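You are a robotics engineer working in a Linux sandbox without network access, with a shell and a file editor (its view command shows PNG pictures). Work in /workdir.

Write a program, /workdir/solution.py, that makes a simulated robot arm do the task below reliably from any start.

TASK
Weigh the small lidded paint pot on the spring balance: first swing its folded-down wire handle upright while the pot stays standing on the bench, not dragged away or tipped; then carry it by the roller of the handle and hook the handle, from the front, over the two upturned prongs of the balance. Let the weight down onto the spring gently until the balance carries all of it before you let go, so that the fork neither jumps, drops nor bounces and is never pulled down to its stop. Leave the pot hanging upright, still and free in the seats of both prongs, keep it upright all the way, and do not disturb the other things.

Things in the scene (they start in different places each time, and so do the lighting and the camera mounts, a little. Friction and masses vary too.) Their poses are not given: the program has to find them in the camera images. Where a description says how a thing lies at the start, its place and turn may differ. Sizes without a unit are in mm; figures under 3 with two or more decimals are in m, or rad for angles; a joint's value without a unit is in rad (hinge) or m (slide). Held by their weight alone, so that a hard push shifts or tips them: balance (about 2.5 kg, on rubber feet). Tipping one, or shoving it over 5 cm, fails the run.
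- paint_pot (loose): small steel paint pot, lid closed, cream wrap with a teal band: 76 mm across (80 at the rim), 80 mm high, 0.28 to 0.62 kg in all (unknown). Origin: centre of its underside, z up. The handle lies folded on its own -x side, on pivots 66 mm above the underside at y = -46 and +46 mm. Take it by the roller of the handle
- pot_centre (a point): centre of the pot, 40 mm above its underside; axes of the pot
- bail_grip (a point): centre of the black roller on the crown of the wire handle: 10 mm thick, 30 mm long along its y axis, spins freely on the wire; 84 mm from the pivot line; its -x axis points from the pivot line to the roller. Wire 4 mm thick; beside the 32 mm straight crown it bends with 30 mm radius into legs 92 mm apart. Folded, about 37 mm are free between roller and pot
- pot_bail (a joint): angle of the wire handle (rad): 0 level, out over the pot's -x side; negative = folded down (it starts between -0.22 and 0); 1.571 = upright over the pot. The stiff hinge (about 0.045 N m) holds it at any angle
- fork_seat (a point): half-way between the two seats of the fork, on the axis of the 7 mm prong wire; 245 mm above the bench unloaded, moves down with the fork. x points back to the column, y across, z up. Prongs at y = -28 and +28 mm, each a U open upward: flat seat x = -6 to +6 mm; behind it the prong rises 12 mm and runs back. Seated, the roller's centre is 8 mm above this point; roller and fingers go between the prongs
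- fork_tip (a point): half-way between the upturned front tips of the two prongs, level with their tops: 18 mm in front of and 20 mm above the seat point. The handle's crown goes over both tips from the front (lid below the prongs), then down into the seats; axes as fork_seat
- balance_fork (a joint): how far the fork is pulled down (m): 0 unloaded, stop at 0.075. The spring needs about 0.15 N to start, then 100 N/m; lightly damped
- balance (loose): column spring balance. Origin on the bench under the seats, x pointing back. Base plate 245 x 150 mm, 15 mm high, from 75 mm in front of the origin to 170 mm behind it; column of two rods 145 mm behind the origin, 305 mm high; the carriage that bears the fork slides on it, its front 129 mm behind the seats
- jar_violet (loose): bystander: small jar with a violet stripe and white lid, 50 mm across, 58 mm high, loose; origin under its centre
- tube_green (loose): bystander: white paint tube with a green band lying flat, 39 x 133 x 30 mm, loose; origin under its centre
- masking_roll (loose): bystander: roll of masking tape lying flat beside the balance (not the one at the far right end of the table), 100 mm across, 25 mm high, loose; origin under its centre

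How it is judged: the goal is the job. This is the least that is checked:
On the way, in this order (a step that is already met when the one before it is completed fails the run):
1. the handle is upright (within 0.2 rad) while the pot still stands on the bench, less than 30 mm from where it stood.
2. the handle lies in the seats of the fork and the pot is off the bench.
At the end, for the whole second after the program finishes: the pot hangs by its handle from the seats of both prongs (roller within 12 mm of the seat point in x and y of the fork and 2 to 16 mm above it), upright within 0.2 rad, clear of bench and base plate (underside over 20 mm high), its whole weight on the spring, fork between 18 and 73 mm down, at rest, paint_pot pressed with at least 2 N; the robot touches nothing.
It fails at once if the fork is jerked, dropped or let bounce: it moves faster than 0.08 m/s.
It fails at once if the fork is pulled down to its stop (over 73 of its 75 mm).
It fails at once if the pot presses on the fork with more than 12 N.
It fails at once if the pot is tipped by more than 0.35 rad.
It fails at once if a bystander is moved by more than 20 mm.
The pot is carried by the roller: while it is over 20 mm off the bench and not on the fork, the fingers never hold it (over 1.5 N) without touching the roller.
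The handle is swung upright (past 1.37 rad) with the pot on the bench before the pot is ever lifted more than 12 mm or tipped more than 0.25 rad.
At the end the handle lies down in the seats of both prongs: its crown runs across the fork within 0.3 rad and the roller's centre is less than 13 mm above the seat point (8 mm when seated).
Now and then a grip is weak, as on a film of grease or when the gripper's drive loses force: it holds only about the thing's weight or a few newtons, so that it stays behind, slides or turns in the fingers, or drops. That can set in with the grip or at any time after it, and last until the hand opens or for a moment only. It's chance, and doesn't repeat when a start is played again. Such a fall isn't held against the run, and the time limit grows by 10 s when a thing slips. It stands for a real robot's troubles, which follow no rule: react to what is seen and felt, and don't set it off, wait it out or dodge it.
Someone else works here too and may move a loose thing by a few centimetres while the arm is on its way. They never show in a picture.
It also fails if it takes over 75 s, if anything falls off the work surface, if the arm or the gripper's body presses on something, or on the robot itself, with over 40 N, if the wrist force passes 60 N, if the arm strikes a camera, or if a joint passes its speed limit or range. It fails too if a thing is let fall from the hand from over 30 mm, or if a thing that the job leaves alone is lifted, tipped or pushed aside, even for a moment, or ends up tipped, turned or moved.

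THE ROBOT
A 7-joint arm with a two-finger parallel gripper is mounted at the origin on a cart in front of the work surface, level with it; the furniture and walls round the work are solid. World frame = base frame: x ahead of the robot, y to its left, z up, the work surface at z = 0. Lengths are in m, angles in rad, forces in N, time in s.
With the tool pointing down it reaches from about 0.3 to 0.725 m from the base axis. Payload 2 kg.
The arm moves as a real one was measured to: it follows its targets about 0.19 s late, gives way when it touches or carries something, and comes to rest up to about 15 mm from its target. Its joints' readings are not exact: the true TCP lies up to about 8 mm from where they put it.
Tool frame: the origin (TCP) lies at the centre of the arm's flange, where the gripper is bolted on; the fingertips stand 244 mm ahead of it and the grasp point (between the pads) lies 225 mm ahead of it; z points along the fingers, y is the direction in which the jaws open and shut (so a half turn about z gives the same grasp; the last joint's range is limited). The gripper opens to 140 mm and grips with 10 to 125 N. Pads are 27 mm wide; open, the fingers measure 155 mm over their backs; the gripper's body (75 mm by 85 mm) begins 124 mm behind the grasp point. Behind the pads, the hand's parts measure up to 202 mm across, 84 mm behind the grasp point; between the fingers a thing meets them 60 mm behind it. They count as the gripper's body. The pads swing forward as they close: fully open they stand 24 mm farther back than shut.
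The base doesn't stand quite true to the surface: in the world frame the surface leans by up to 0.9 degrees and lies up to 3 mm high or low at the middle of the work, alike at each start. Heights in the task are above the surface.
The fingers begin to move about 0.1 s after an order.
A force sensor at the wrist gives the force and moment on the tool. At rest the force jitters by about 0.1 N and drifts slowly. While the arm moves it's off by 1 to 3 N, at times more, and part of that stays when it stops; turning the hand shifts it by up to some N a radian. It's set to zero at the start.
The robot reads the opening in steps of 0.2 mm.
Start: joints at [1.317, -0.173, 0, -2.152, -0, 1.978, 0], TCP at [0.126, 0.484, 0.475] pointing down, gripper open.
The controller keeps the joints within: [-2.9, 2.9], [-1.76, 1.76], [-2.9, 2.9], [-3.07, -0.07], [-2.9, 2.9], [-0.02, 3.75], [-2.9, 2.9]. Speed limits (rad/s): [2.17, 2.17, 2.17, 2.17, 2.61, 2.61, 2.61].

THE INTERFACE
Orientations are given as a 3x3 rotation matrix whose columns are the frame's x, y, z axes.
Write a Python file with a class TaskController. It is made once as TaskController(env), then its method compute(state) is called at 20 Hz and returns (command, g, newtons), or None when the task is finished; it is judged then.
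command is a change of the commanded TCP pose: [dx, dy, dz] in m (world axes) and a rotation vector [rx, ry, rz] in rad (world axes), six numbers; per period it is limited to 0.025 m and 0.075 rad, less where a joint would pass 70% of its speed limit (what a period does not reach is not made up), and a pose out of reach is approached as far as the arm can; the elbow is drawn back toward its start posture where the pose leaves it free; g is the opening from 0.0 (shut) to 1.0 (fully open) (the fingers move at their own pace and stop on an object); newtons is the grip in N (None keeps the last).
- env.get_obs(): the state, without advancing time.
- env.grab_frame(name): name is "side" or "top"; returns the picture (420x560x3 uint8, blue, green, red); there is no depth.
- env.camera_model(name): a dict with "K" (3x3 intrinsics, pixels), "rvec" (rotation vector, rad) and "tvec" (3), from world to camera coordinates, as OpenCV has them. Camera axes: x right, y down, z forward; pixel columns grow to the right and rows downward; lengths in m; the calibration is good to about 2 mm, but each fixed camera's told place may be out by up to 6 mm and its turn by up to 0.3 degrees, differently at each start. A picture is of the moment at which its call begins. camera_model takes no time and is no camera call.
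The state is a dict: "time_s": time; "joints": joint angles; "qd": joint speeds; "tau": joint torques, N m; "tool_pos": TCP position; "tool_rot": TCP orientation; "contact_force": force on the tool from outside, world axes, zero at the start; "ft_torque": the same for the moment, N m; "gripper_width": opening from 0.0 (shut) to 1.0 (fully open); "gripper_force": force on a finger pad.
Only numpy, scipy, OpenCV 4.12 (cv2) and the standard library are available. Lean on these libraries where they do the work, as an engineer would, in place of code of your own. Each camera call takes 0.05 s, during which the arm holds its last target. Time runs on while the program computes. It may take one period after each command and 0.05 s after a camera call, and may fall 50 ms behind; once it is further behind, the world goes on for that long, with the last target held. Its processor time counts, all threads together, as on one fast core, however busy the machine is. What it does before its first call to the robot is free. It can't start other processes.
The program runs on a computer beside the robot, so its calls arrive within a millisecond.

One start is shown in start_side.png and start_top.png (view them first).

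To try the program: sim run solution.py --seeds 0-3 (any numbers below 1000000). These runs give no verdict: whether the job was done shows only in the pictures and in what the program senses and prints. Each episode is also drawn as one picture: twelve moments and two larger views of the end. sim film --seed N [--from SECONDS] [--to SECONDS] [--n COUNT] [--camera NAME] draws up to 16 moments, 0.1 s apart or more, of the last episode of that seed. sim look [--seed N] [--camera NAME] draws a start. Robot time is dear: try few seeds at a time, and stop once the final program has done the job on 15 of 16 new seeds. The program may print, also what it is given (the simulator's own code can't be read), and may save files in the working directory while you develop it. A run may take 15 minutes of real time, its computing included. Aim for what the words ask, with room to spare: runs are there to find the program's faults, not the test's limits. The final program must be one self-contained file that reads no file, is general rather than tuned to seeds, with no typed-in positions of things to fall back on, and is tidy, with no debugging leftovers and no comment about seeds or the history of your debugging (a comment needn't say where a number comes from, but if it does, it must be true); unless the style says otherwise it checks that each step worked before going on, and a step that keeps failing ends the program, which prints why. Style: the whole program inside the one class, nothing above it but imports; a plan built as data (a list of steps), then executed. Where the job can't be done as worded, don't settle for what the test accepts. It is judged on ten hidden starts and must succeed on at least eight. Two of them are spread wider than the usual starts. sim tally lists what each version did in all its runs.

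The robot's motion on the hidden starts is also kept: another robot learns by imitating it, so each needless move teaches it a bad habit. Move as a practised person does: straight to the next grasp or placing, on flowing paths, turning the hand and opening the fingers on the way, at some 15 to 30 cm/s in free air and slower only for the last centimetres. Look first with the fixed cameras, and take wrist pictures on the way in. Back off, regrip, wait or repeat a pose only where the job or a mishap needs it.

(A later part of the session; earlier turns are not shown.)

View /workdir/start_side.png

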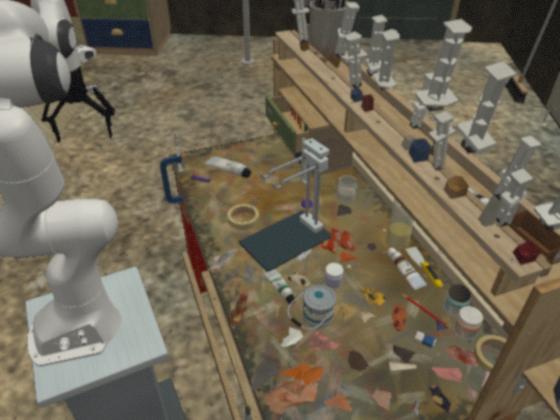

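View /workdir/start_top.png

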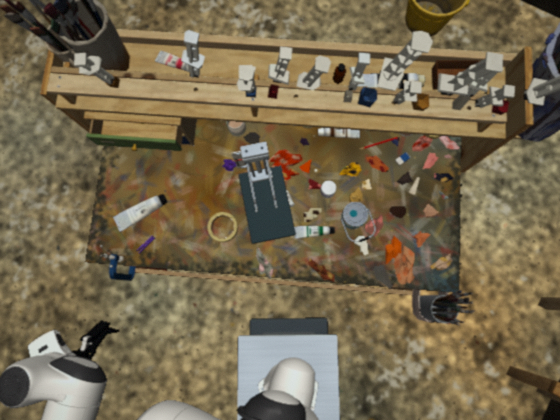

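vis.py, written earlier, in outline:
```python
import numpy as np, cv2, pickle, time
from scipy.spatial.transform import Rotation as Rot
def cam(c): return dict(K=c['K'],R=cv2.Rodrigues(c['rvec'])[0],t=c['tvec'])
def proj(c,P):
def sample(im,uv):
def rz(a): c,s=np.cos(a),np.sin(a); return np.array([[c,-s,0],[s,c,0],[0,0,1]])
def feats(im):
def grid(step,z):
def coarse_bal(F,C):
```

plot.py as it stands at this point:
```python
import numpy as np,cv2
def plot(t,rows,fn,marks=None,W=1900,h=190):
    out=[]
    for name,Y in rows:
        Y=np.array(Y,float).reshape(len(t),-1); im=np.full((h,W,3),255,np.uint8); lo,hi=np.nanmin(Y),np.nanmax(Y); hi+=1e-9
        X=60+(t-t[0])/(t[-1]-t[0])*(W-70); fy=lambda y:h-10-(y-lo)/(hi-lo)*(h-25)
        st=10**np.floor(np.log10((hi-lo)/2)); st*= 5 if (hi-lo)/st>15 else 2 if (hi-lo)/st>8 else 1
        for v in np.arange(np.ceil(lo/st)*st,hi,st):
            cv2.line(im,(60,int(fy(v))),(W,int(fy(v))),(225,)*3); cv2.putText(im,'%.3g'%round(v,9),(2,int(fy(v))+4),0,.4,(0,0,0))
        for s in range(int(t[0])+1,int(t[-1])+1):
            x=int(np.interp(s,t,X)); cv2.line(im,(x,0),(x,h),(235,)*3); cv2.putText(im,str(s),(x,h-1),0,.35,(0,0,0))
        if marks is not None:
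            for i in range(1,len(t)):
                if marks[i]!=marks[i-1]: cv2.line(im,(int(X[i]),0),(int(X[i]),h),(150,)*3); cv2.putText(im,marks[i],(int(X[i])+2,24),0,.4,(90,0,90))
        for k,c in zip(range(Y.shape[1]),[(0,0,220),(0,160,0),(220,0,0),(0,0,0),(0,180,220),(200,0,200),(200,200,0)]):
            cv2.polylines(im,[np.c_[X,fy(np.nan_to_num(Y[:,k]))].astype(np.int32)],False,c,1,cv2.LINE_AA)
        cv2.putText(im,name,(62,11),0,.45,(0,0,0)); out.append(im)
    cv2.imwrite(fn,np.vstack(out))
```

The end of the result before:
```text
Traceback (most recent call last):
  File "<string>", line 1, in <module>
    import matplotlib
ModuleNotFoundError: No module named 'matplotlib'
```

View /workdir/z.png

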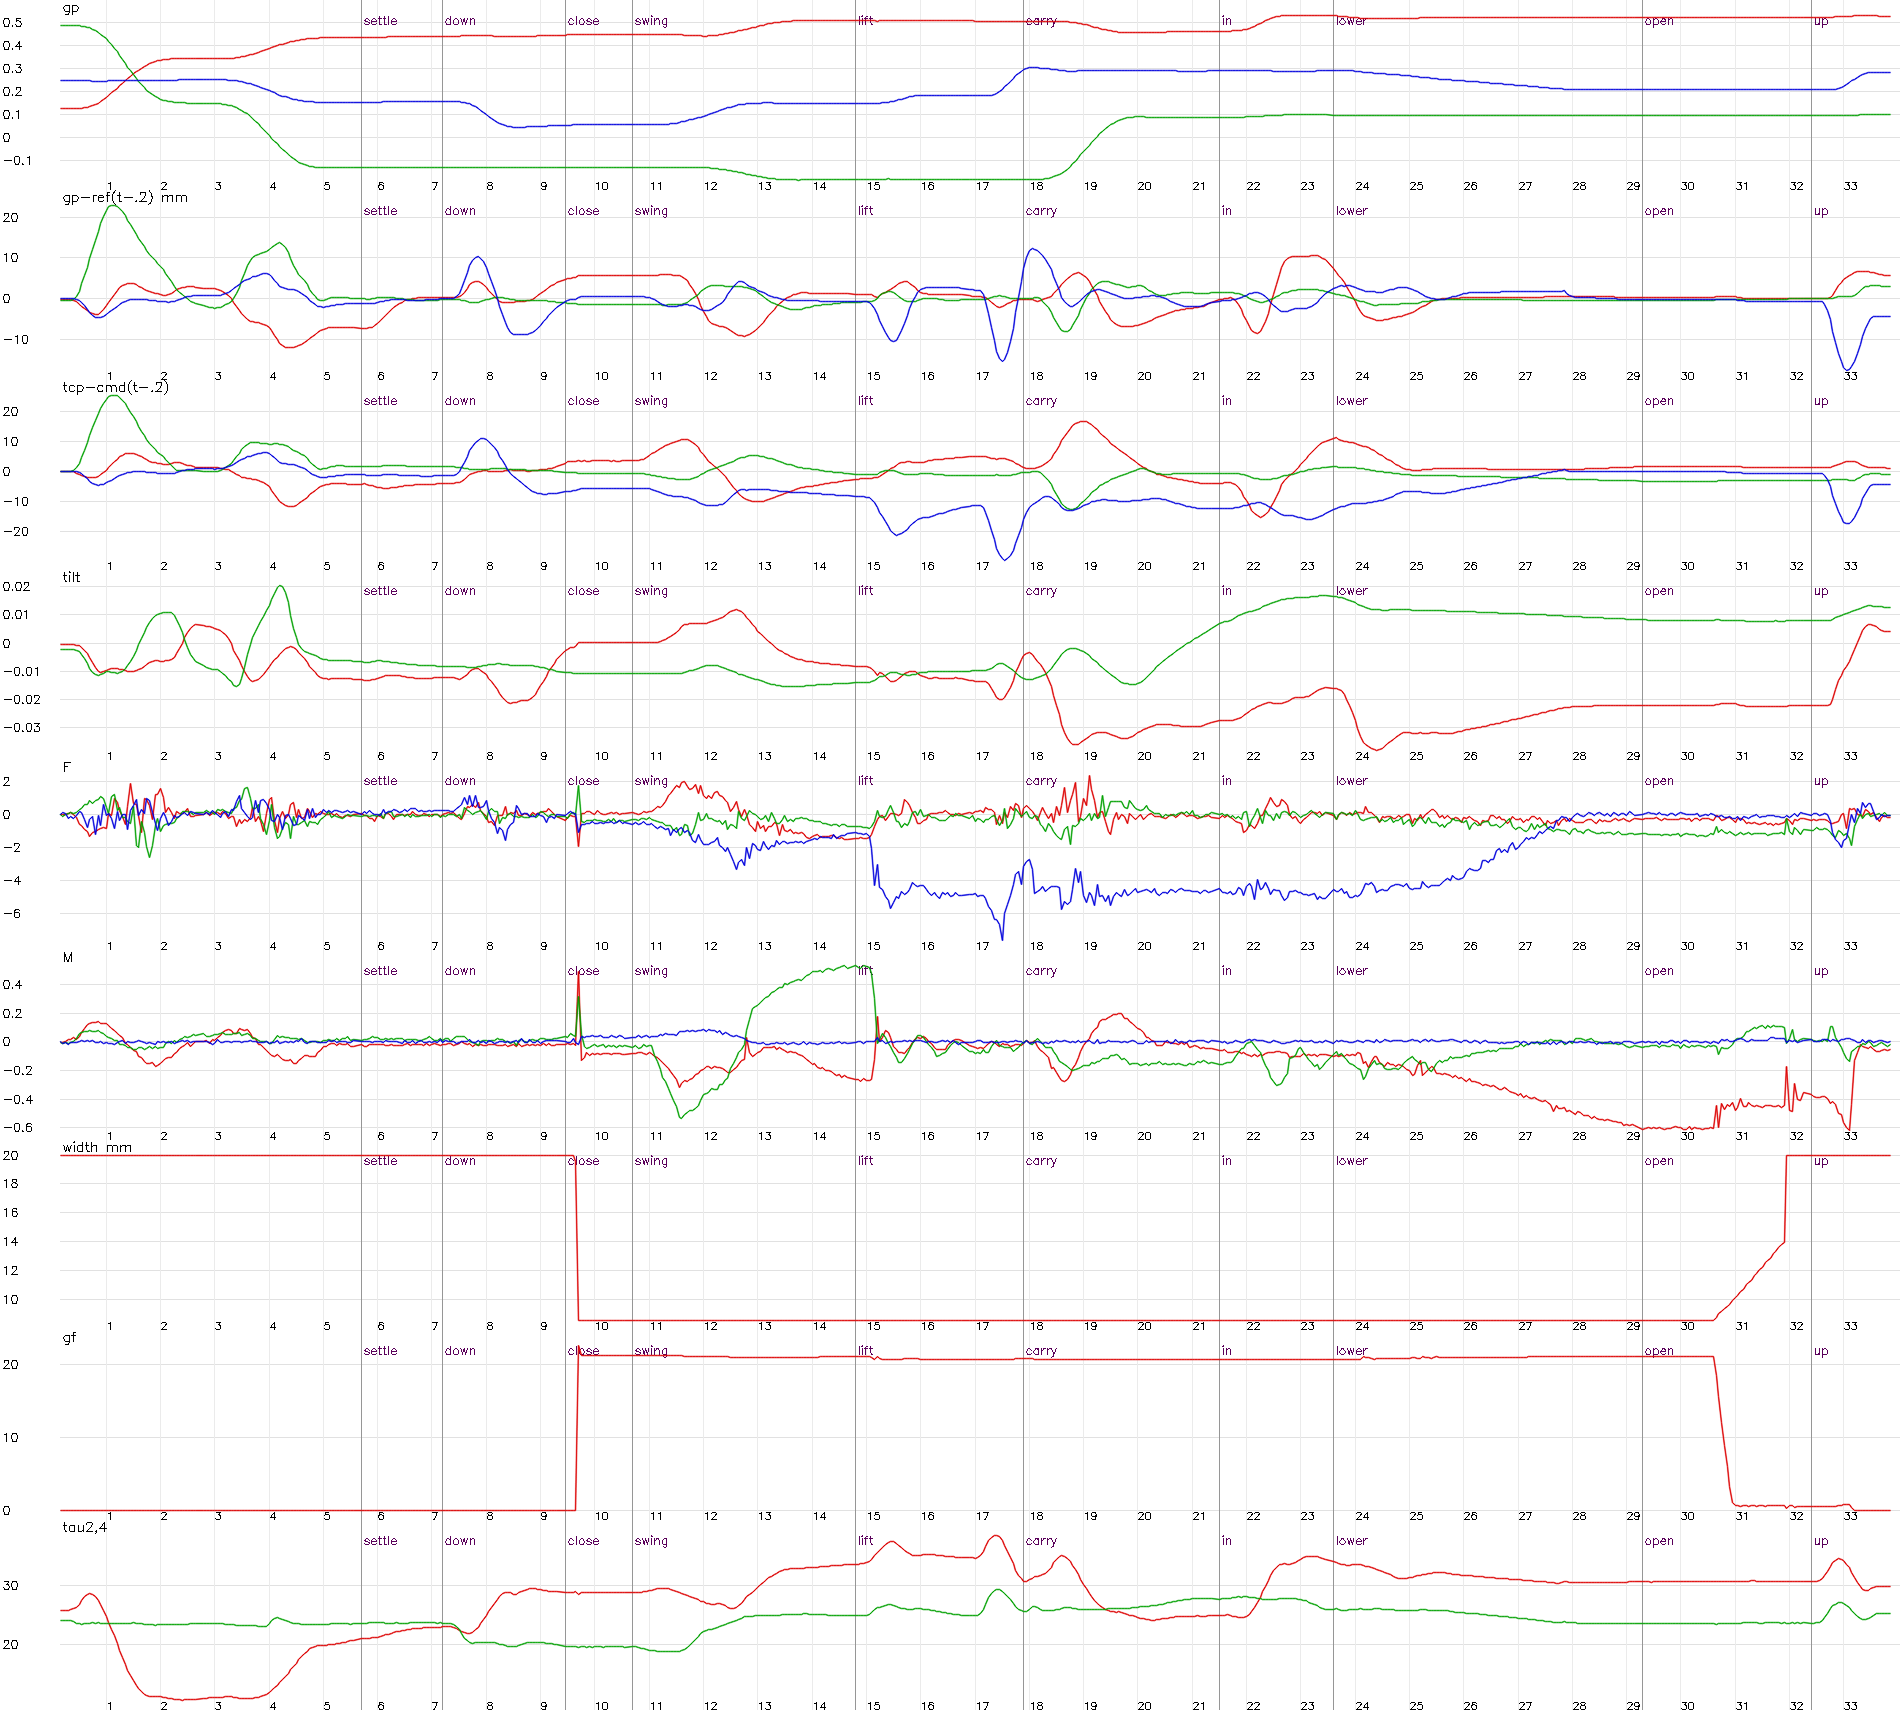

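```bash
cd /workdir; cat > kin.py <<'E'
import numpy as np
DH=[(0,.333,0),(0,0,-1),(0,.316,1),(.0825,0,1),(-.0825,.384,-1),(0,0,1),(.088,.107,1)]
def fk(q):
    T=np.eye(4);Z=[];O=[]
    for (a,d,al),th in zip(DH,q):
        ca,sa=float(al==0),al;c,s=np.cos(th),np.sin(th)
        T=T@np.array([[c,-s,0,a],[s*ca,c*ca,-sa,-d*sa],[s*sa,c*sa,ca,d*ca],[0,0,0,1]]);Z.append(T[:3,2]);O.append(T[:3,3])
    Z=np.array(Z);return T,np.vstack([np.cross(Z,T[:3,3]-O).T,Z.T])
E
python3 - <<'E'
import pickle
from vis import *
from kin import *
from plot import plot
np.set_printoptions(suppress=True,precision=4,linewidth=200)
L,Fr,C=pickle.load(open('logs/exp1.pkl','rb'))
for l in L[::120]:
    T,J=fk(l['joints']);print(T[:3,3]-l['tool_pos'],Rot.from_matrix(T[:3,:3].T@l['tool_rot']).as_rotvec(),l['joints'])
g=lambda k:np.array([l[k] for l in L]);t=g('time_s')
q=L[0]['joints'].copy();q0=q.copy();Q=[]
for l in L:
    R=rz(l['yaw'])@np.array([[0,1,0],[1,0,0],[0,0,-1.]])
    for i in range(3):
        T,J=fk(q);e=np.r_[l['cmd']-T[:3,3],Rot.from_matrix(R@T[:3,:3].T).as_rotvec()]
        P=np.linalg.pinv(J);N=np.eye(7)-P@J
        n=np.linalg.svd(J)[2][-1]
        q=q+P@e+n*(l['joints'][2]-q[2])/n[2]*(0.1)
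    Q.append(q)
Q=np.array(Q);Qd=np.array([np.interp(t-.2,t,Q[:,k]) for k in range(7)]).T
plot(t,[('q',g('joints')[:,[2,4]])]+[('j%d err(red) qd*.05(green)'%(k+1),np.c_[Qd[:,k]-g('joints')[:,k],g('qd')[:,k]*.05]) for k in range(7)]+[('tau',g('tau')[:,[0,2,4,5,6]])],'z.png',g('ph'))
T=[]
for n in('side','top'):
  c=cam(C[n])
  for nn,ph,st,im in Fr:
    if nn!=n or (n=='top' and len(T)>=18):continue
    u=np.round(proj(c,st['tool_pos']+st['tool_rot'][:,2]*.2)).astype(int)
    im=cv2.copyMakeBorder(im,50,50,50,50,0);im=(255*(im/255.)**.7).astype(np.uint8)
    T.append(cv2.resize(im[u[1]:u[1]+110,u[0]+10:u[0]+90],None,fx=4,fy=4,interpolation=cv2.INTER_CUBIC))
cv2.imwrite('z2.png',np.vstack([np.hstack(T[i:i+6]) for i in range(0,18,6)]))
E
```

View /workdir/z.png

View /workdir/z2.png

```text
[-0. -0. -0.] [ 0. -0. -0.] [ 1.317  -0.1709  0.     -2.1516  0.      1.9783  0.    ]
[-0. -0. -0.] [ 0.  0. -0.] [ 0.041  -0.2115 -0.3137 -2.4345 -0.0938  2.2217 -1.0921]
[ 0. -0. -0.] [ 0.  0. -0.] [-0.2463 -0.1236 -0.0589 -2.41   -0.0181  2.3007 -1.1755]
[-0. -0. -0.] [ 0.  0. -0.] [-0.2776 -0.1115  0.0368 -1.9789 -0.0064  1.8338 -1.2937]
[-0.  0. -0.] [-0.  0. -0.] [ 0.1325 -0.0786  0.0396 -1.9921  0.0213  1.8842 -1.5611]
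[-0.  0. -0.] [ 0.  0. -0.] [ 0.1615 -0.0354  0.0158 -2.1028  0.0138  2.0473 -1.5611]
```

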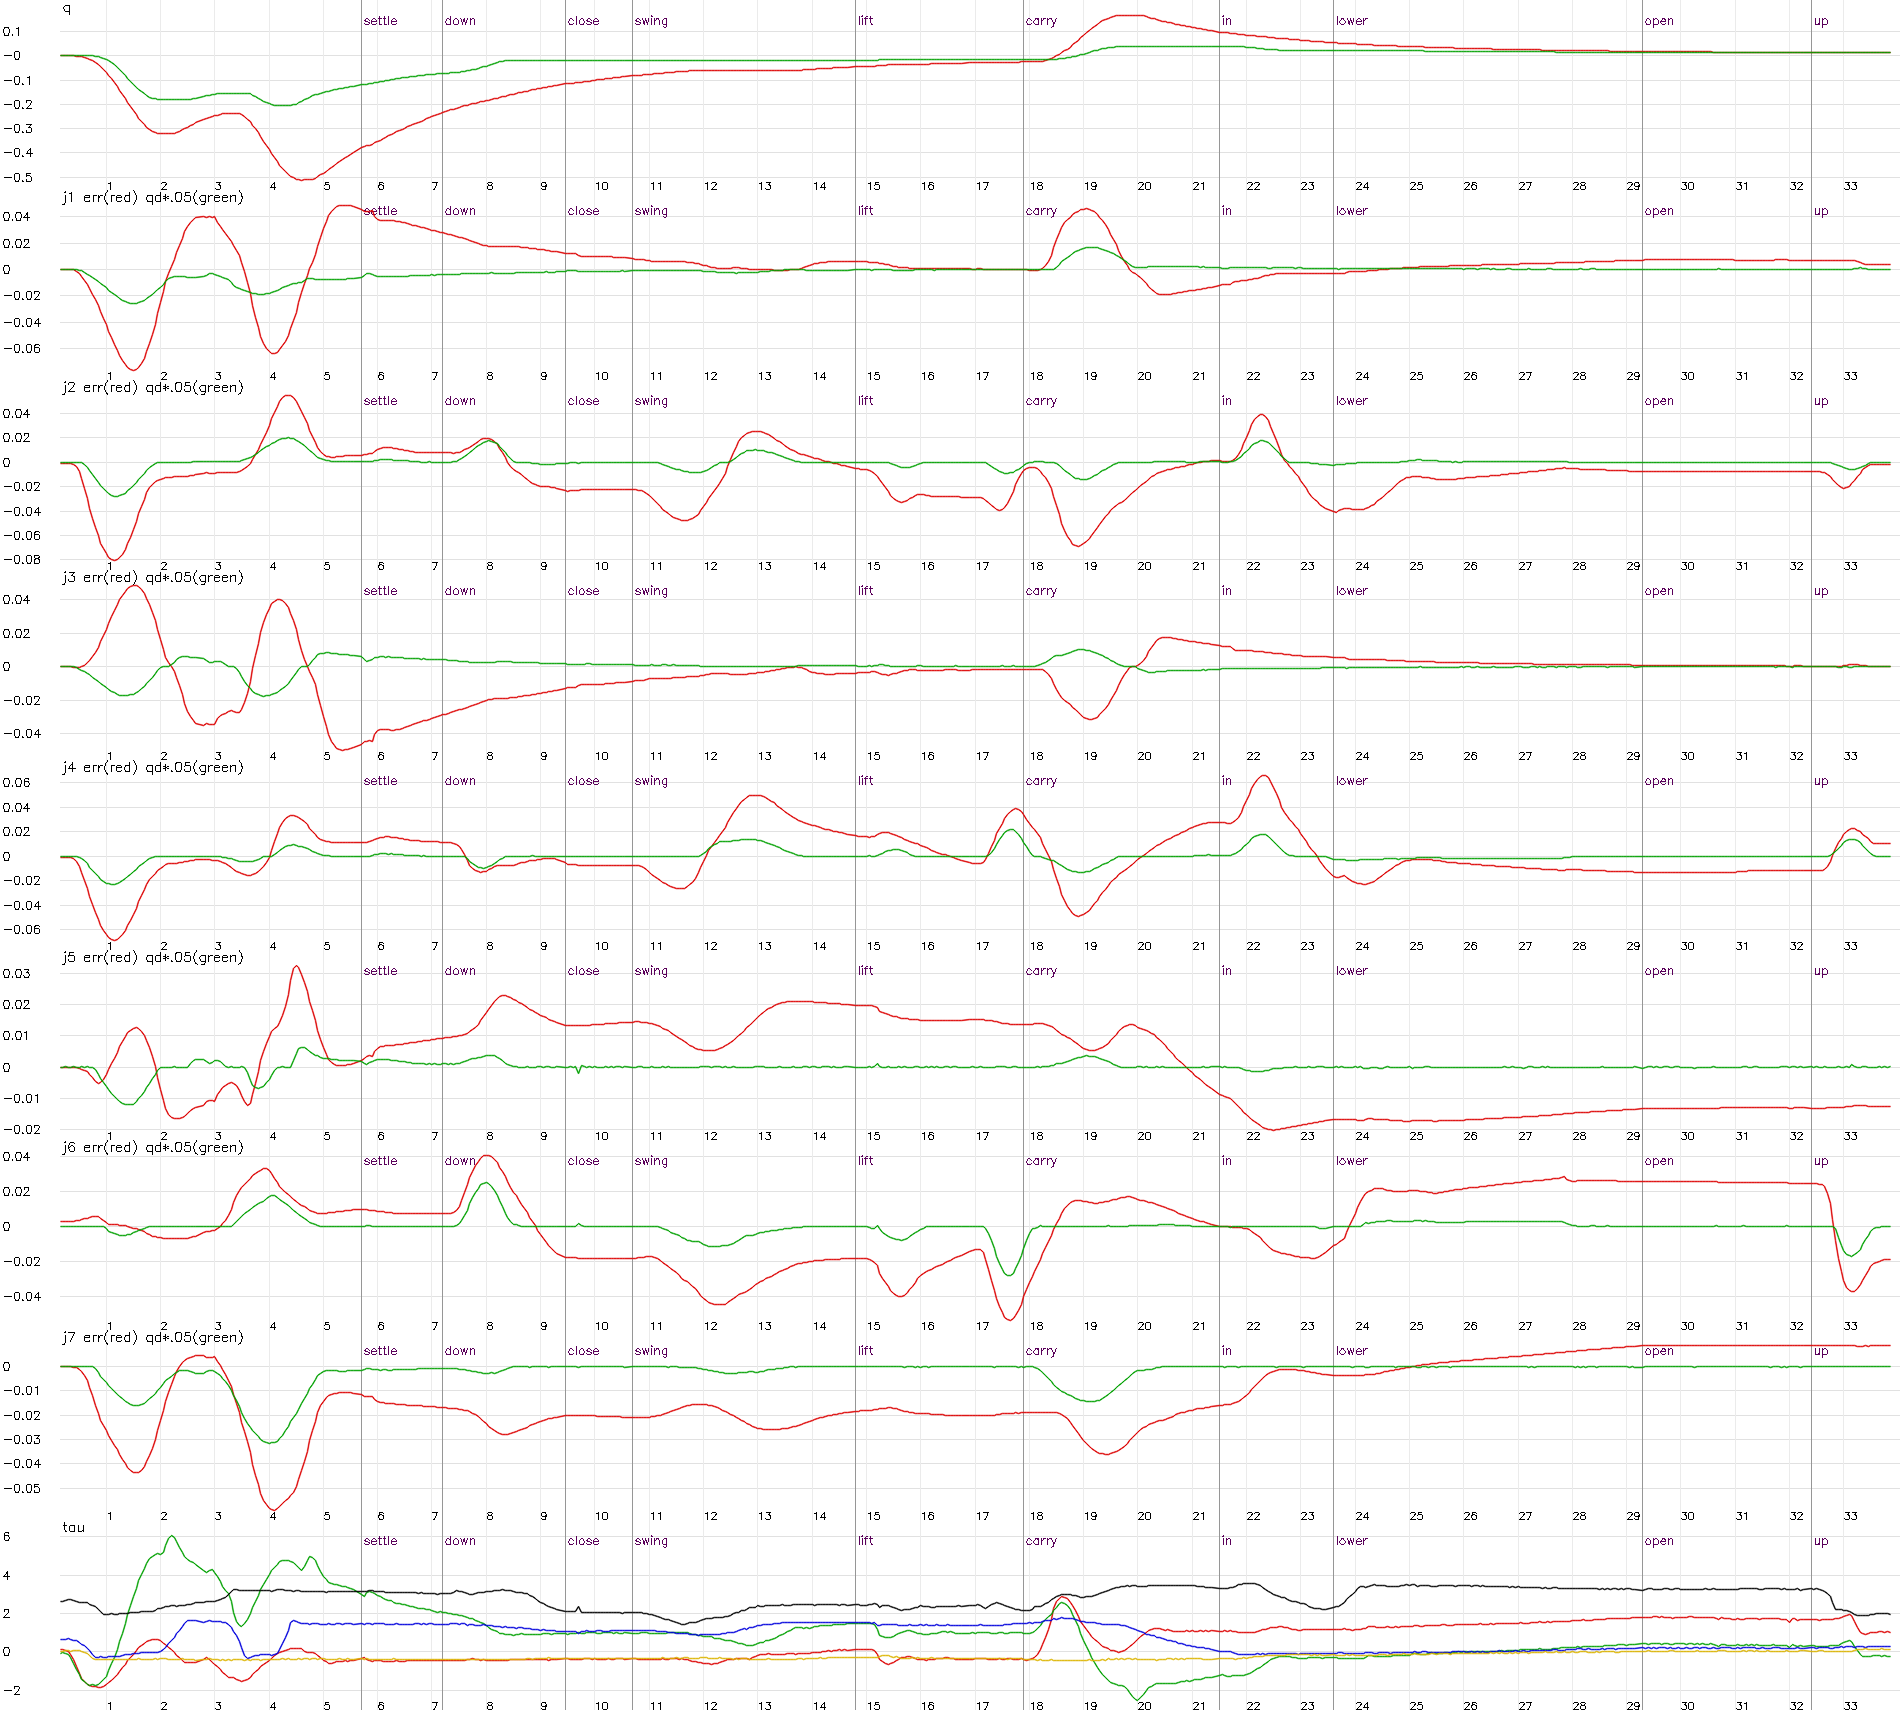

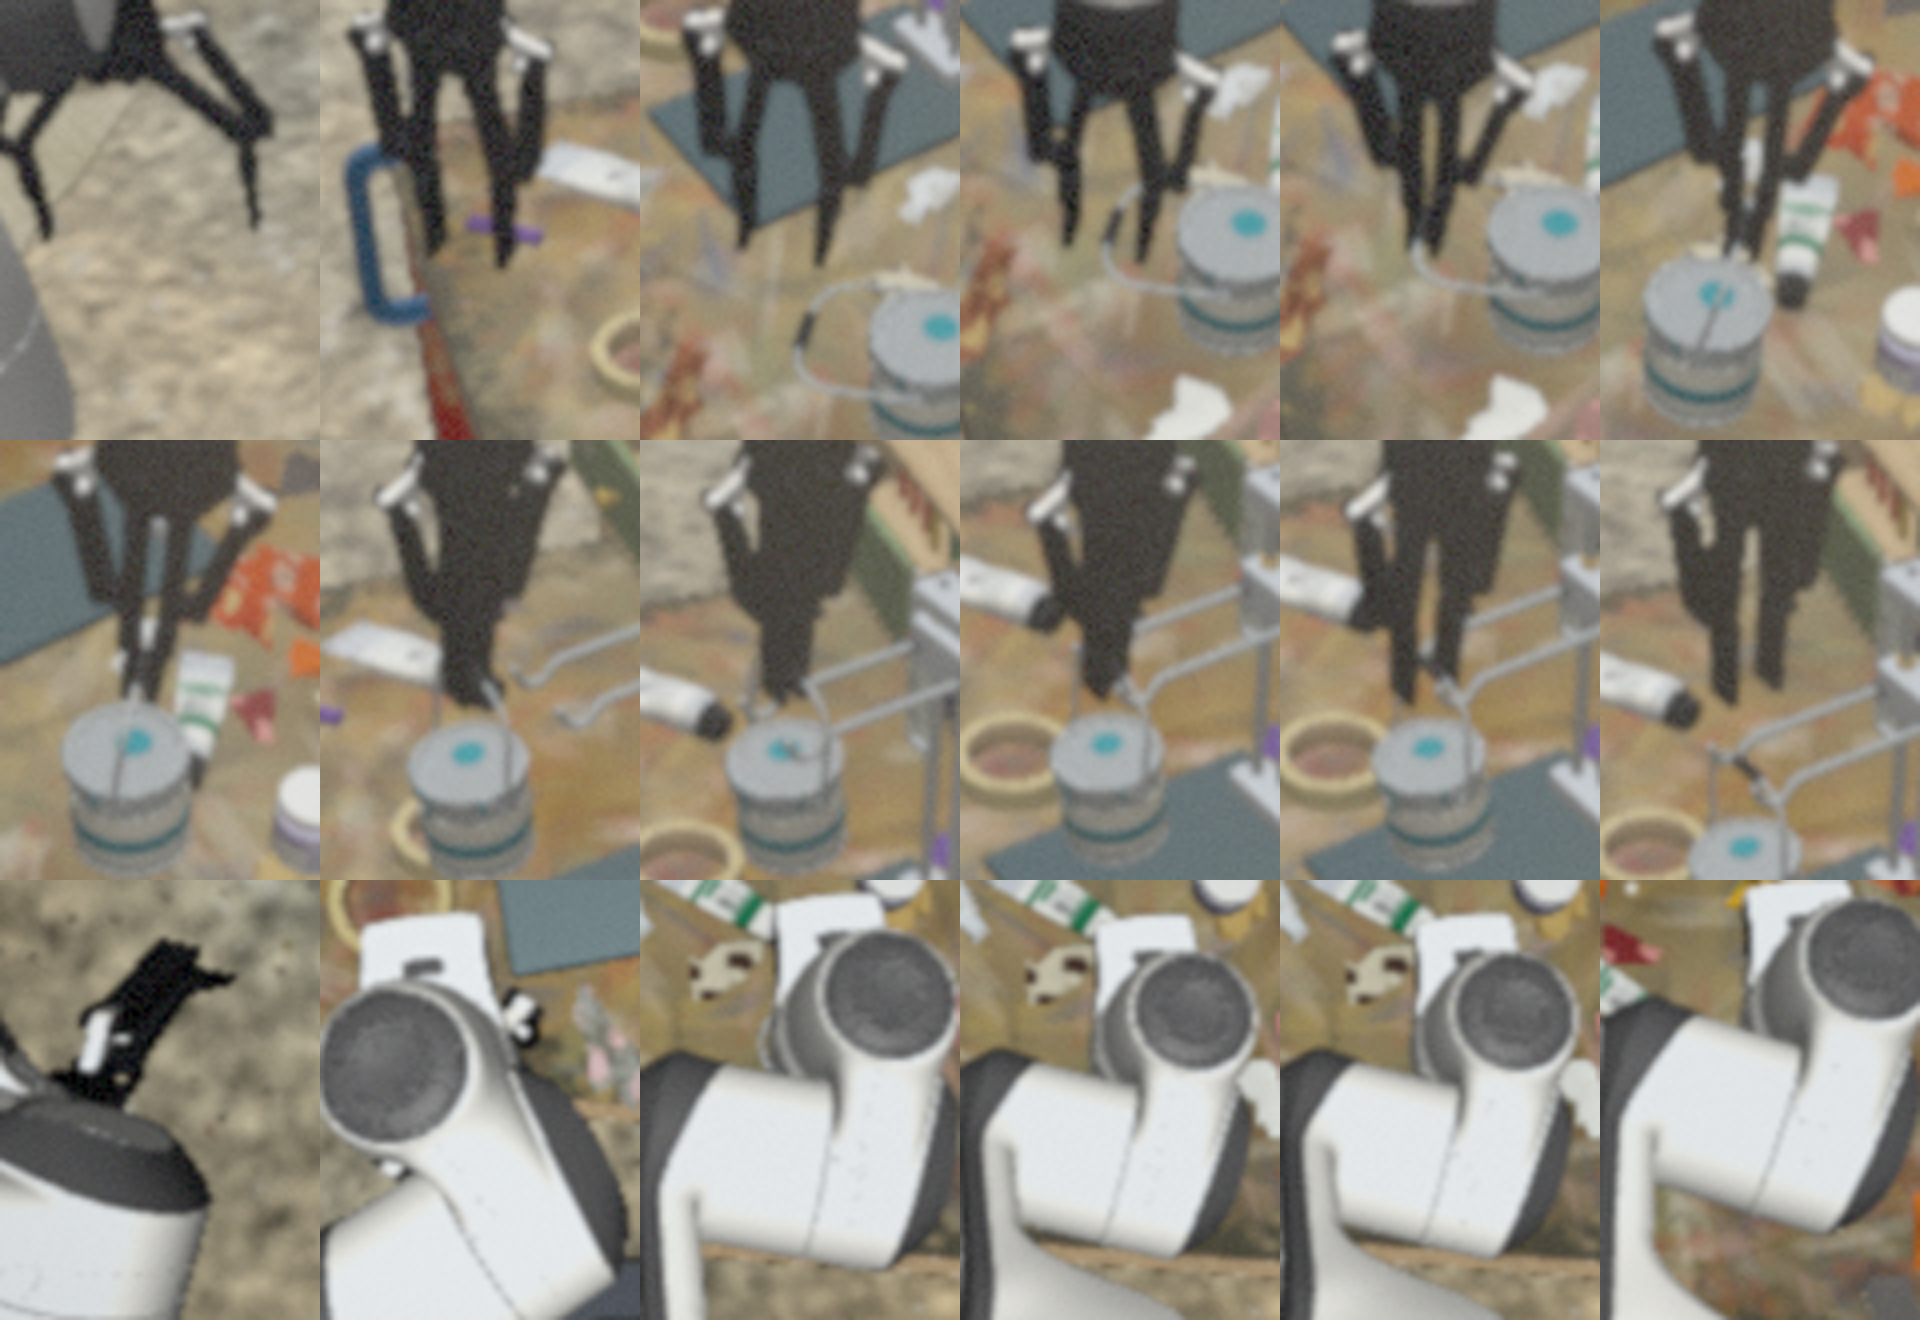

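```bash
cd /workdir; cat > ident.py <<'E'
import pickle
from vis import *
from kin import *
from plot import plot
from scipy.optimize import least_squares
np.set_printoptions(suppress=True,precision=3,linewidth=200)
L,Fr,C=pickle.load(open('logs/exp1.pkl','rb'))
g=lambda k:np.array([l[k] for l in L]);t=g('time_s');q=g('joints');qd=g('qd');tau=g('tau')
q0=np.array([1.317,-.173,0,-2.152,0,1.978,0])
def frames(q):
    T=np.eye(4);o=[]
    for (a,d,al),th in zip(DH,q):
        ca,sa=float(al==0),al;c,s=np.cos(th),np.sin(th)
        T=T@np.array([[c,-s,0,a],[s*ca,c*ca,-sa,-d*sa],[s*sa,c*sa,ca,d*ca],[0,0,0,1]]);o.append(T)
    return o
def greg(q):
    Ts=frames(q);Y=np.zeros((7,28))
    for i,T in enumerate(Ts):
        for j in range(i+1):
            z=Ts[j][:3,2];Y[j,4*i]=np.cross(z,T[:3,3]-Ts[j][:3,3])[2]
            for k in range(3):Y[j,4*i+1+k]=np.cross(z,T[:3,k])[2]
    return Y*9.81
def qcmd(k):
    x=q[0].copy();Q=[]
    for l in L:
        R=rz(l['yaw'])@np.array([[0,1,0],[1,0,0],[0,0,-1.]])
        for i in range(3):
            T,J=fk(x);e=np.r_[l['cmd']-T[:3,3],Rot.from_matrix(R@T[:3,:3].T).as_rotvec()]
            P=np.linalg.pinv(J);x=x+P@e+(i==0)*k*(np.eye(7)-P@J)@(q0-x)
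        Q.append(x)
    return np.array(Q)
if __name__=='__main__':
  G=np.array([greg(x) for x in q]);Js=np.array([fk(x)[1] for x in q])
  def reg(Q,dl,ramp):
    if ramp: Qd=np.array([np.interp(t-dl,t,Q[:,k]) for k in range(7)]).T
    else: Qd=Q[np.clip(np.searchsorted(t,t-dl+1e-6)-1,0,None)]
    e=Qd-q;cols=[G]
    for v in(e,-qd):
        cols+=[v[:,:,None]*np.eye(7)]
        c=Js.transpose(0,2,1)*np.einsum('nij,nj->ni',Js,v)[:,None,:];cols+=[c[:,:,:3].sum(2,keepdims=True),c[:,:,3:].sum(2,keepdims=True)]
    A=np.concatenate(cols,2).reshape(-1,46);x=np.linalg.lstsq(A,tau.ravel(),rcond=1e-7)[0];r=(A@x-tau.ravel()).reshape(-1,7)
    return x,r
  for k in(.01,.015,.02,.025,.03):
    Q=qcmd(k)
    for dl in(.05,.075,.1,.125):
        x,r=reg(Q,dl,1);print(k,dl,r.std().round(3),x[28:].round(1))
E
python3 ident.py
```

```text
0.01 0.05 0.645 [  0.5  -4.4  -0.6  23.9   1.8   5.4  -2.7 105.6 -10.1  -0.9  -2.8  -2.3   3.2  -2.7  -0.9  -1.3  12.6  -0.7]
0.01 0.075 0.65 [  0.5  -4.7  -0.6  26.8   1.8   4.4  -2.8 106.  -10.7  -0.7  -2.8  -2.1   3.6  -2.6  -1.2  -1.3   9.5  -0.6]
0.01 0.1 0.656 [  0.5  -4.9  -0.7  29.1   1.9   3.3  -2.8 105.6 -11.3  -0.6  -2.7  -2.    3.7  -2.5  -1.5  -1.3   6.3  -0.4]
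0.01 0.125 0.661 [  0.5  -5.2  -0.7  30.2   1.9   2.4  -2.8 105.2 -11.8  -0.4  -2.6  -1.9   3.4  -2.3  -1.7  -1.2   3.1  -0.2]
0.015 0.05 0.637 [  0.5  -4.5  -0.6  22.4   1.7   6.8  -2.8 113.2 -10.1  -0.9  -2.9  -2.3   2.8  -2.7  -0.6  -1.4  14.   -0.7]
0.015 0.075 0.642 [  0.5  -4.8  -0.7  25.2   1.8   5.9  -2.9 113.9 -10.8  -0.7  -2.8  -2.1   3.3  -2.6  -1.   -1.3  10.8  -0.6]
0.015 0.1 0.649 [  0.6  -5.1  -0.7  27.5   1.9   4.8  -2.9 113.6 -11.5  -0.6  -2.8  -2.    3.4  -2.5  -1.3  -1.3   7.5  -0.4]
0.015 0.125 0.654 [  0.6  -5.4  -0.7  28.7   1.9   3.8  -3.  113.3 -12.   -0.4  -2.7  -1.9   3.1  -2.4  -1.6  -1.2   4.1  -0.2]
0.02 0.05 0.632 [  0.5  -4.   -0.6  22.    1.7   7.6  -2.9 113.9  -9.6  -0.8  -2.8  -2.3   2.7  -2.7  -0.4  -1.4  13.9  -0.6]
0.02 0.075 0.638 [  0.6  -4.4  -0.7  24.9   1.8   6.7  -2.9 114.5 -10.3  -0.7  -2.8  -2.1   3.2  -2.6  -0.8  -1.3  10.8  -0.5]
0.02 0.1 0.644 [  0.6  -4.8  -0.7  27.2   1.8   5.6  -3.  114.4 -11.   -0.5  -2.7  -2.    3.3  -2.5  -1.1  -1.3   7.4  -0.4]
0.02 0.125 0.65 [  0.6  -5.1  -0.7  28.4   1.9   4.7  -3.  114.1 -11.6  -0.4  -2.6  -1.9   3.1  -2.4  -1.4  -1.2   4.1  -0.1]
0.025 0.05 0.63 [  0.6  -3.5  -0.6  22.1   1.7   8.   -2.9 112.   -9.1  -0.8  -2.7  -2.2   2.8  -2.8  -0.4  -1.3  13.5  -0.5]
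0.025 0.075 0.635 [  0.6  -3.9  -0.7  25.    1.8   7.1  -2.9 112.6  -9.8  -0.7  -2.7  -2.1   3.2  -2.7  -0.7  -1.3  10.4  -0.4]
0.025 0.1 0.642 [  0.6  -4.2  -0.7  27.3   1.8   6.1  -3.  112.5 -10.5  -0.5  -2.6  -2.    3.4  -2.6  -1.1  -1.3   7.1  -0.3]
0.025 0.125 0.648 [  0.6  -4.6  -0.7  28.6   1.9   5.2  -3.  112.3 -11.   -0.4  -2.6  -1.9   3.1  -2.5  -1.4  -1.2   3.7  -0.1]
0.03 0.05 0.629 [  0.6  -3.   -0.6  22.4   1.7   8.1  -2.9 109.4  -8.7  -0.8  -2.6  -2.2   2.8  -2.8  -0.3  -1.3  12.9  -0.4]
0.03 0.075 0.635 [  0.6  -3.4  -0.7  25.3   1.8   7.3  -2.9 110.   -9.4  -0.6  -2.6  -2.1   3.3  -2.7  -0.7  -1.3   9.8  -0.3]
0.03 0.1 0.641 [  0.6  -3.7  -0.7  27.7   1.9   6.3  -3.  109.9 -10.   -0.5  -2.6  -2.    3.4  -2.6  -1.   -1.2   6.6  -0.2]
0.03 0.125 0.647 [  0.6  -4.1  -0.7  28.9   1.9   5.4  -3.  109.7 -10.5  -0.4  -2.5  -1.8   3.1  -2.5  -1.3  -1.2   3.3   0. ]
```

```bash
cd /workdir; cat > ident2.py <<'E'
from ident import *
G=np.array([greg(x) for x in q]);Js=np.array([fk(x)[1] for x in q])
M=np.array([4.97,.647,3.229,3.588,1.226,1.667,.736]);c=np.array([[.0039,.0021,-.0476],[-.0031,-.0287,.0035],[.0275,.0393,-.0665],[-.0532,.1044,.0275],[-.012,.0411,-.0384],[.0601,-.0141,-.0105],[.0105,-.0043,.0616-.107]])
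pi=np.c_[M,M[:,None]*c].ravel();pi[24]+=1.3;pi[27]+=1.3*.07
u=tau-G@pi
Q=qcmd(.02);e=np.array([np.interp(t-.07,t,Q[:,k]) for k in range(7)]).T-q
plot(t,[('q3 cmd, q3',np.c_[Q[:,2],q[:,2]])]+[('j%d u, 40*e, qd'%(k+1),np.c_[u[:,k],40*e[:,k],qd[:,k]]) for k in range(7)],'z.png',g('ph'),h=220)
E
python3 ident2.py
```

View /workdir/z.png

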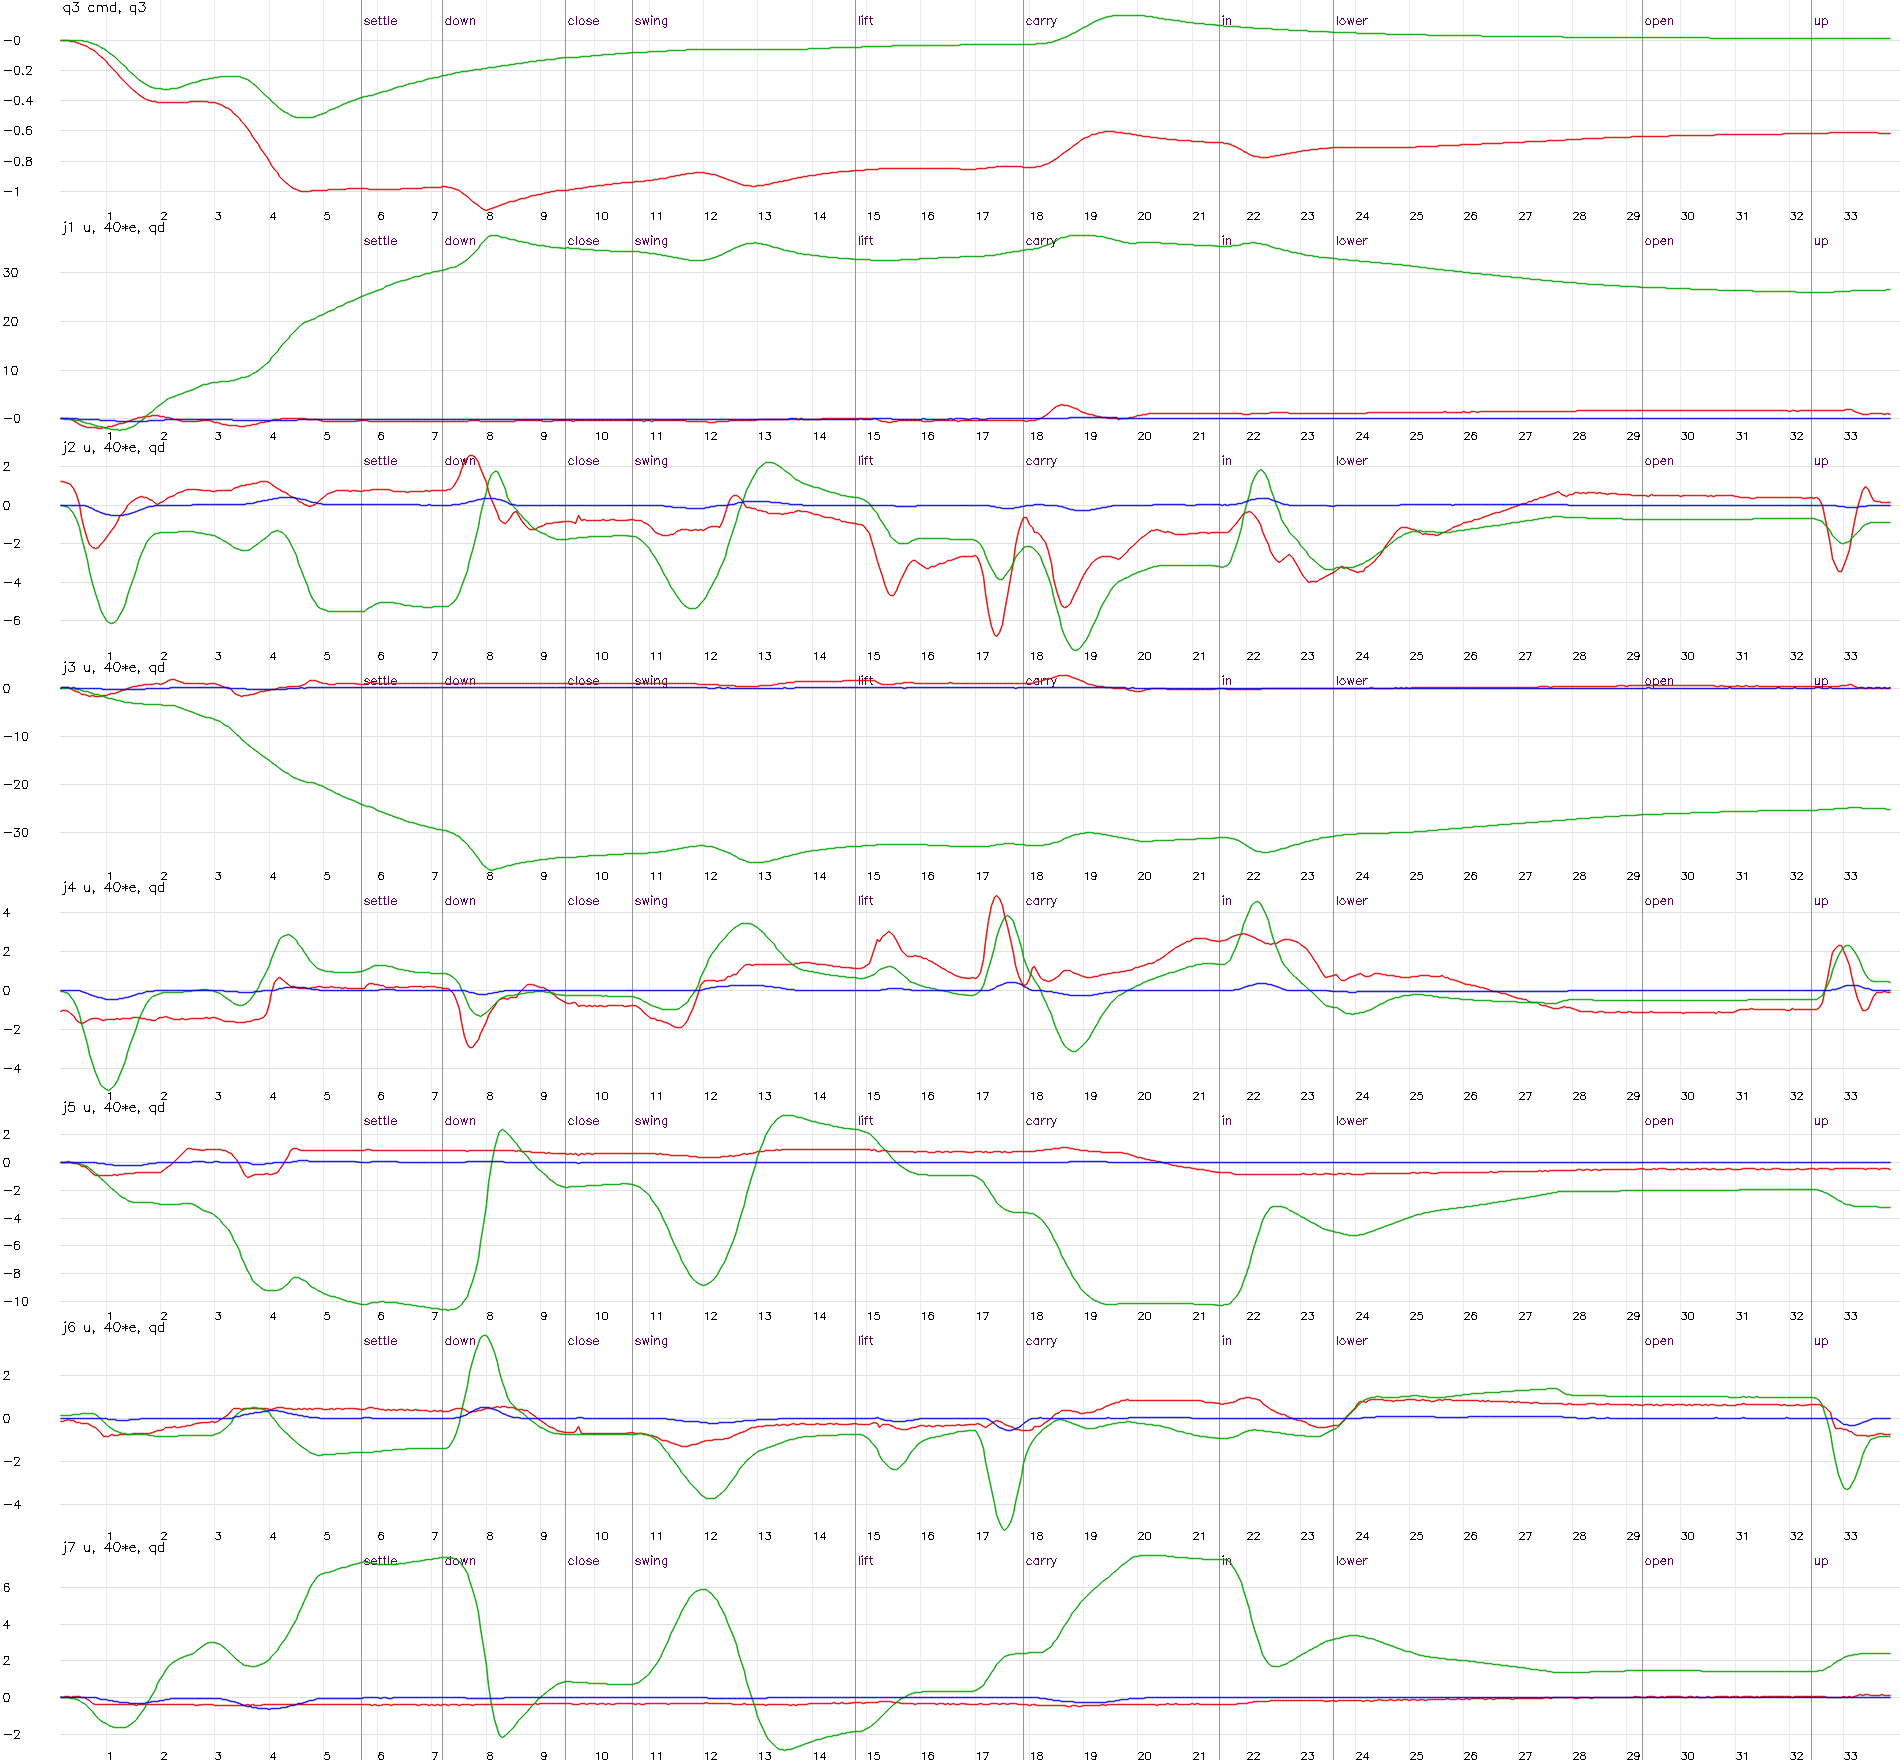

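```bash
cd /workdir; sed -i 's/@(q0-x)/@((q0-x)*[0,0,1,0,0,0,0])/; s/for k in(.01,.015,.02,.025,.03)/for k in(.03,.035,.04,.045,.05)/' ident.py; python3 ident.py
```

```text
0.03 0.05 0.392 [ -3.6  11.7  -2.7  15.9  -0.4  20.9   4.3 347.4  22.1  -1.    2.4  -2.2   3.1  -2.7   3.1   0.5  53.4   4.4]
0.03 0.075 0.354 [ -3.5  12.8  -2.2  17.2   0.6  21.7   3.2 391.7  24.8  -1.3   2.8  -2.5   3.5  -3.2   2.8   0.4  53.2   4.2]
0.03 0.1 0.326 [ -3.4  14.5  -1.7  17.6   1.6  22.1   2.1 435.3  27.3  -1.5   3.2  -3.1   3.7  -3.8   2.4   0.4  50.9   3.8]
0.03 0.125 0.319 [ -3.4  16.5  -1.4  17.    2.1  22.    1.4 463.8  28.8  -1.7   3.5  -3.5   3.4  -4.3   1.9   0.4  44.3   3.2]
0.035 0.05 0.396 [  0.   11.8   1.8  16.2   1.8  21.9   6.4 345.9  21.3  -2.3   2.4  -3.1   2.9  -2.4   3.4   0.9  56.1   4.4]
0.035 0.075 0.358 [ -0.1  12.9   2.6  17.5   2.9  22.9   5.1 390.6  24.2  -2.6   2.7  -3.6   3.3  -2.8   3.2   0.7  55.9   4.2]
0.035 0.1 0.327 [ -0.2  14.5   3.6  17.9   3.9  23.4   3.6 434.6  27.1  -2.9   3.2  -4.1   3.5  -3.3   2.8   0.6  53.7   3.9]
0.035 0.125 0.319 [ -0.3  16.5   4.2  17.3   4.4  23.3   2.6 463.6  29.   -3.1   3.5  -4.6   3.2  -3.8   2.2   0.5  47.1   3.3]
0.04 0.05 0.363 [ 12.5  12.8  16.3  17.2   5.4  22.6   8.8 338.8  18.4  -1.9   2.9  -0.9   3.2  -1.4   3.6   1.3  55.5   4. ]
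0.04 0.075 0.32 [ 12.   13.5  17.6  18.3   6.5  23.8   7.5 384.8  21.2  -2.5   3.1  -1.4   3.5  -1.9   3.4   1.   55.6   3.9]
0.04 0.1 0.285 [ 11.4  14.6  19.   18.7   7.3  24.4   6.  430.2  24.   -3.    3.5  -2.2   3.7  -2.5   3.    0.8  53.6   3.6]
0.04 0.125 0.274 [ 11.1  16.2  19.8  18.1   7.4  24.3   4.9 460.1  25.8  -3.5   3.8  -2.9   3.4  -3.1   2.4   0.6  47.2   3.1]
0.045 0.05 0.31 [ 19.3  16.   20.8  18.8  16.9  21.9   9.4 331.5  17.2   1.2   4.4   2.9   4.2   1.6   3.3   1.5  49.5   3.8]
0.045 0.075 0.26 [ 18.9  17.1  21.5  20.3  18.5  23.    8.2 376.6  19.8   0.4   4.7   2.2   4.6   1.    3.1   1.2  49.6   3.7]
0.045 0.1 0.218 [ 18.3  18.5  22.1  21.   19.6  23.6   6.9 420.7  22.3  -0.4   5.1   1.4   4.8   0.2   2.7   0.9  47.5   3.4]
0.045 0.125 0.208 [ 17.9  20.2  22.3  20.7  19.7  23.4   6.  449.3  24.1  -1.    5.3   0.5   4.5  -0.7   2.2   0.8  41.1   3. ]
0.05 0.05 0.292 [ 16.8  18.4  17.4  19.1  25.5  21.8   8.6 329.9  18.1   2.8   5.4   4.2   4.7   4.5   3.3   1.5  46.    3.9]
0.05 0.075 0.24 [ 16.4  20.   17.7  20.9  27.2  22.9   7.5 373.2  20.9   2.1   5.8   3.5   5.2   3.8   3.    1.3  45.8   3.8]
0.05 0.1 0.197 [ 16.   21.9  17.9  21.9  28.4  23.4   6.4 415.2  23.5   1.3   6.2   2.7   5.4   2.9   2.6   1.   43.4   3.5]
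0.05 0.125 0.188 [ 15.7  23.9  17.9  21.8  28.7  23.2   5.5 442.1  25.3   0.7   6.3   1.9   5.1   1.8   2.1   0.9  37.    3.1]
```

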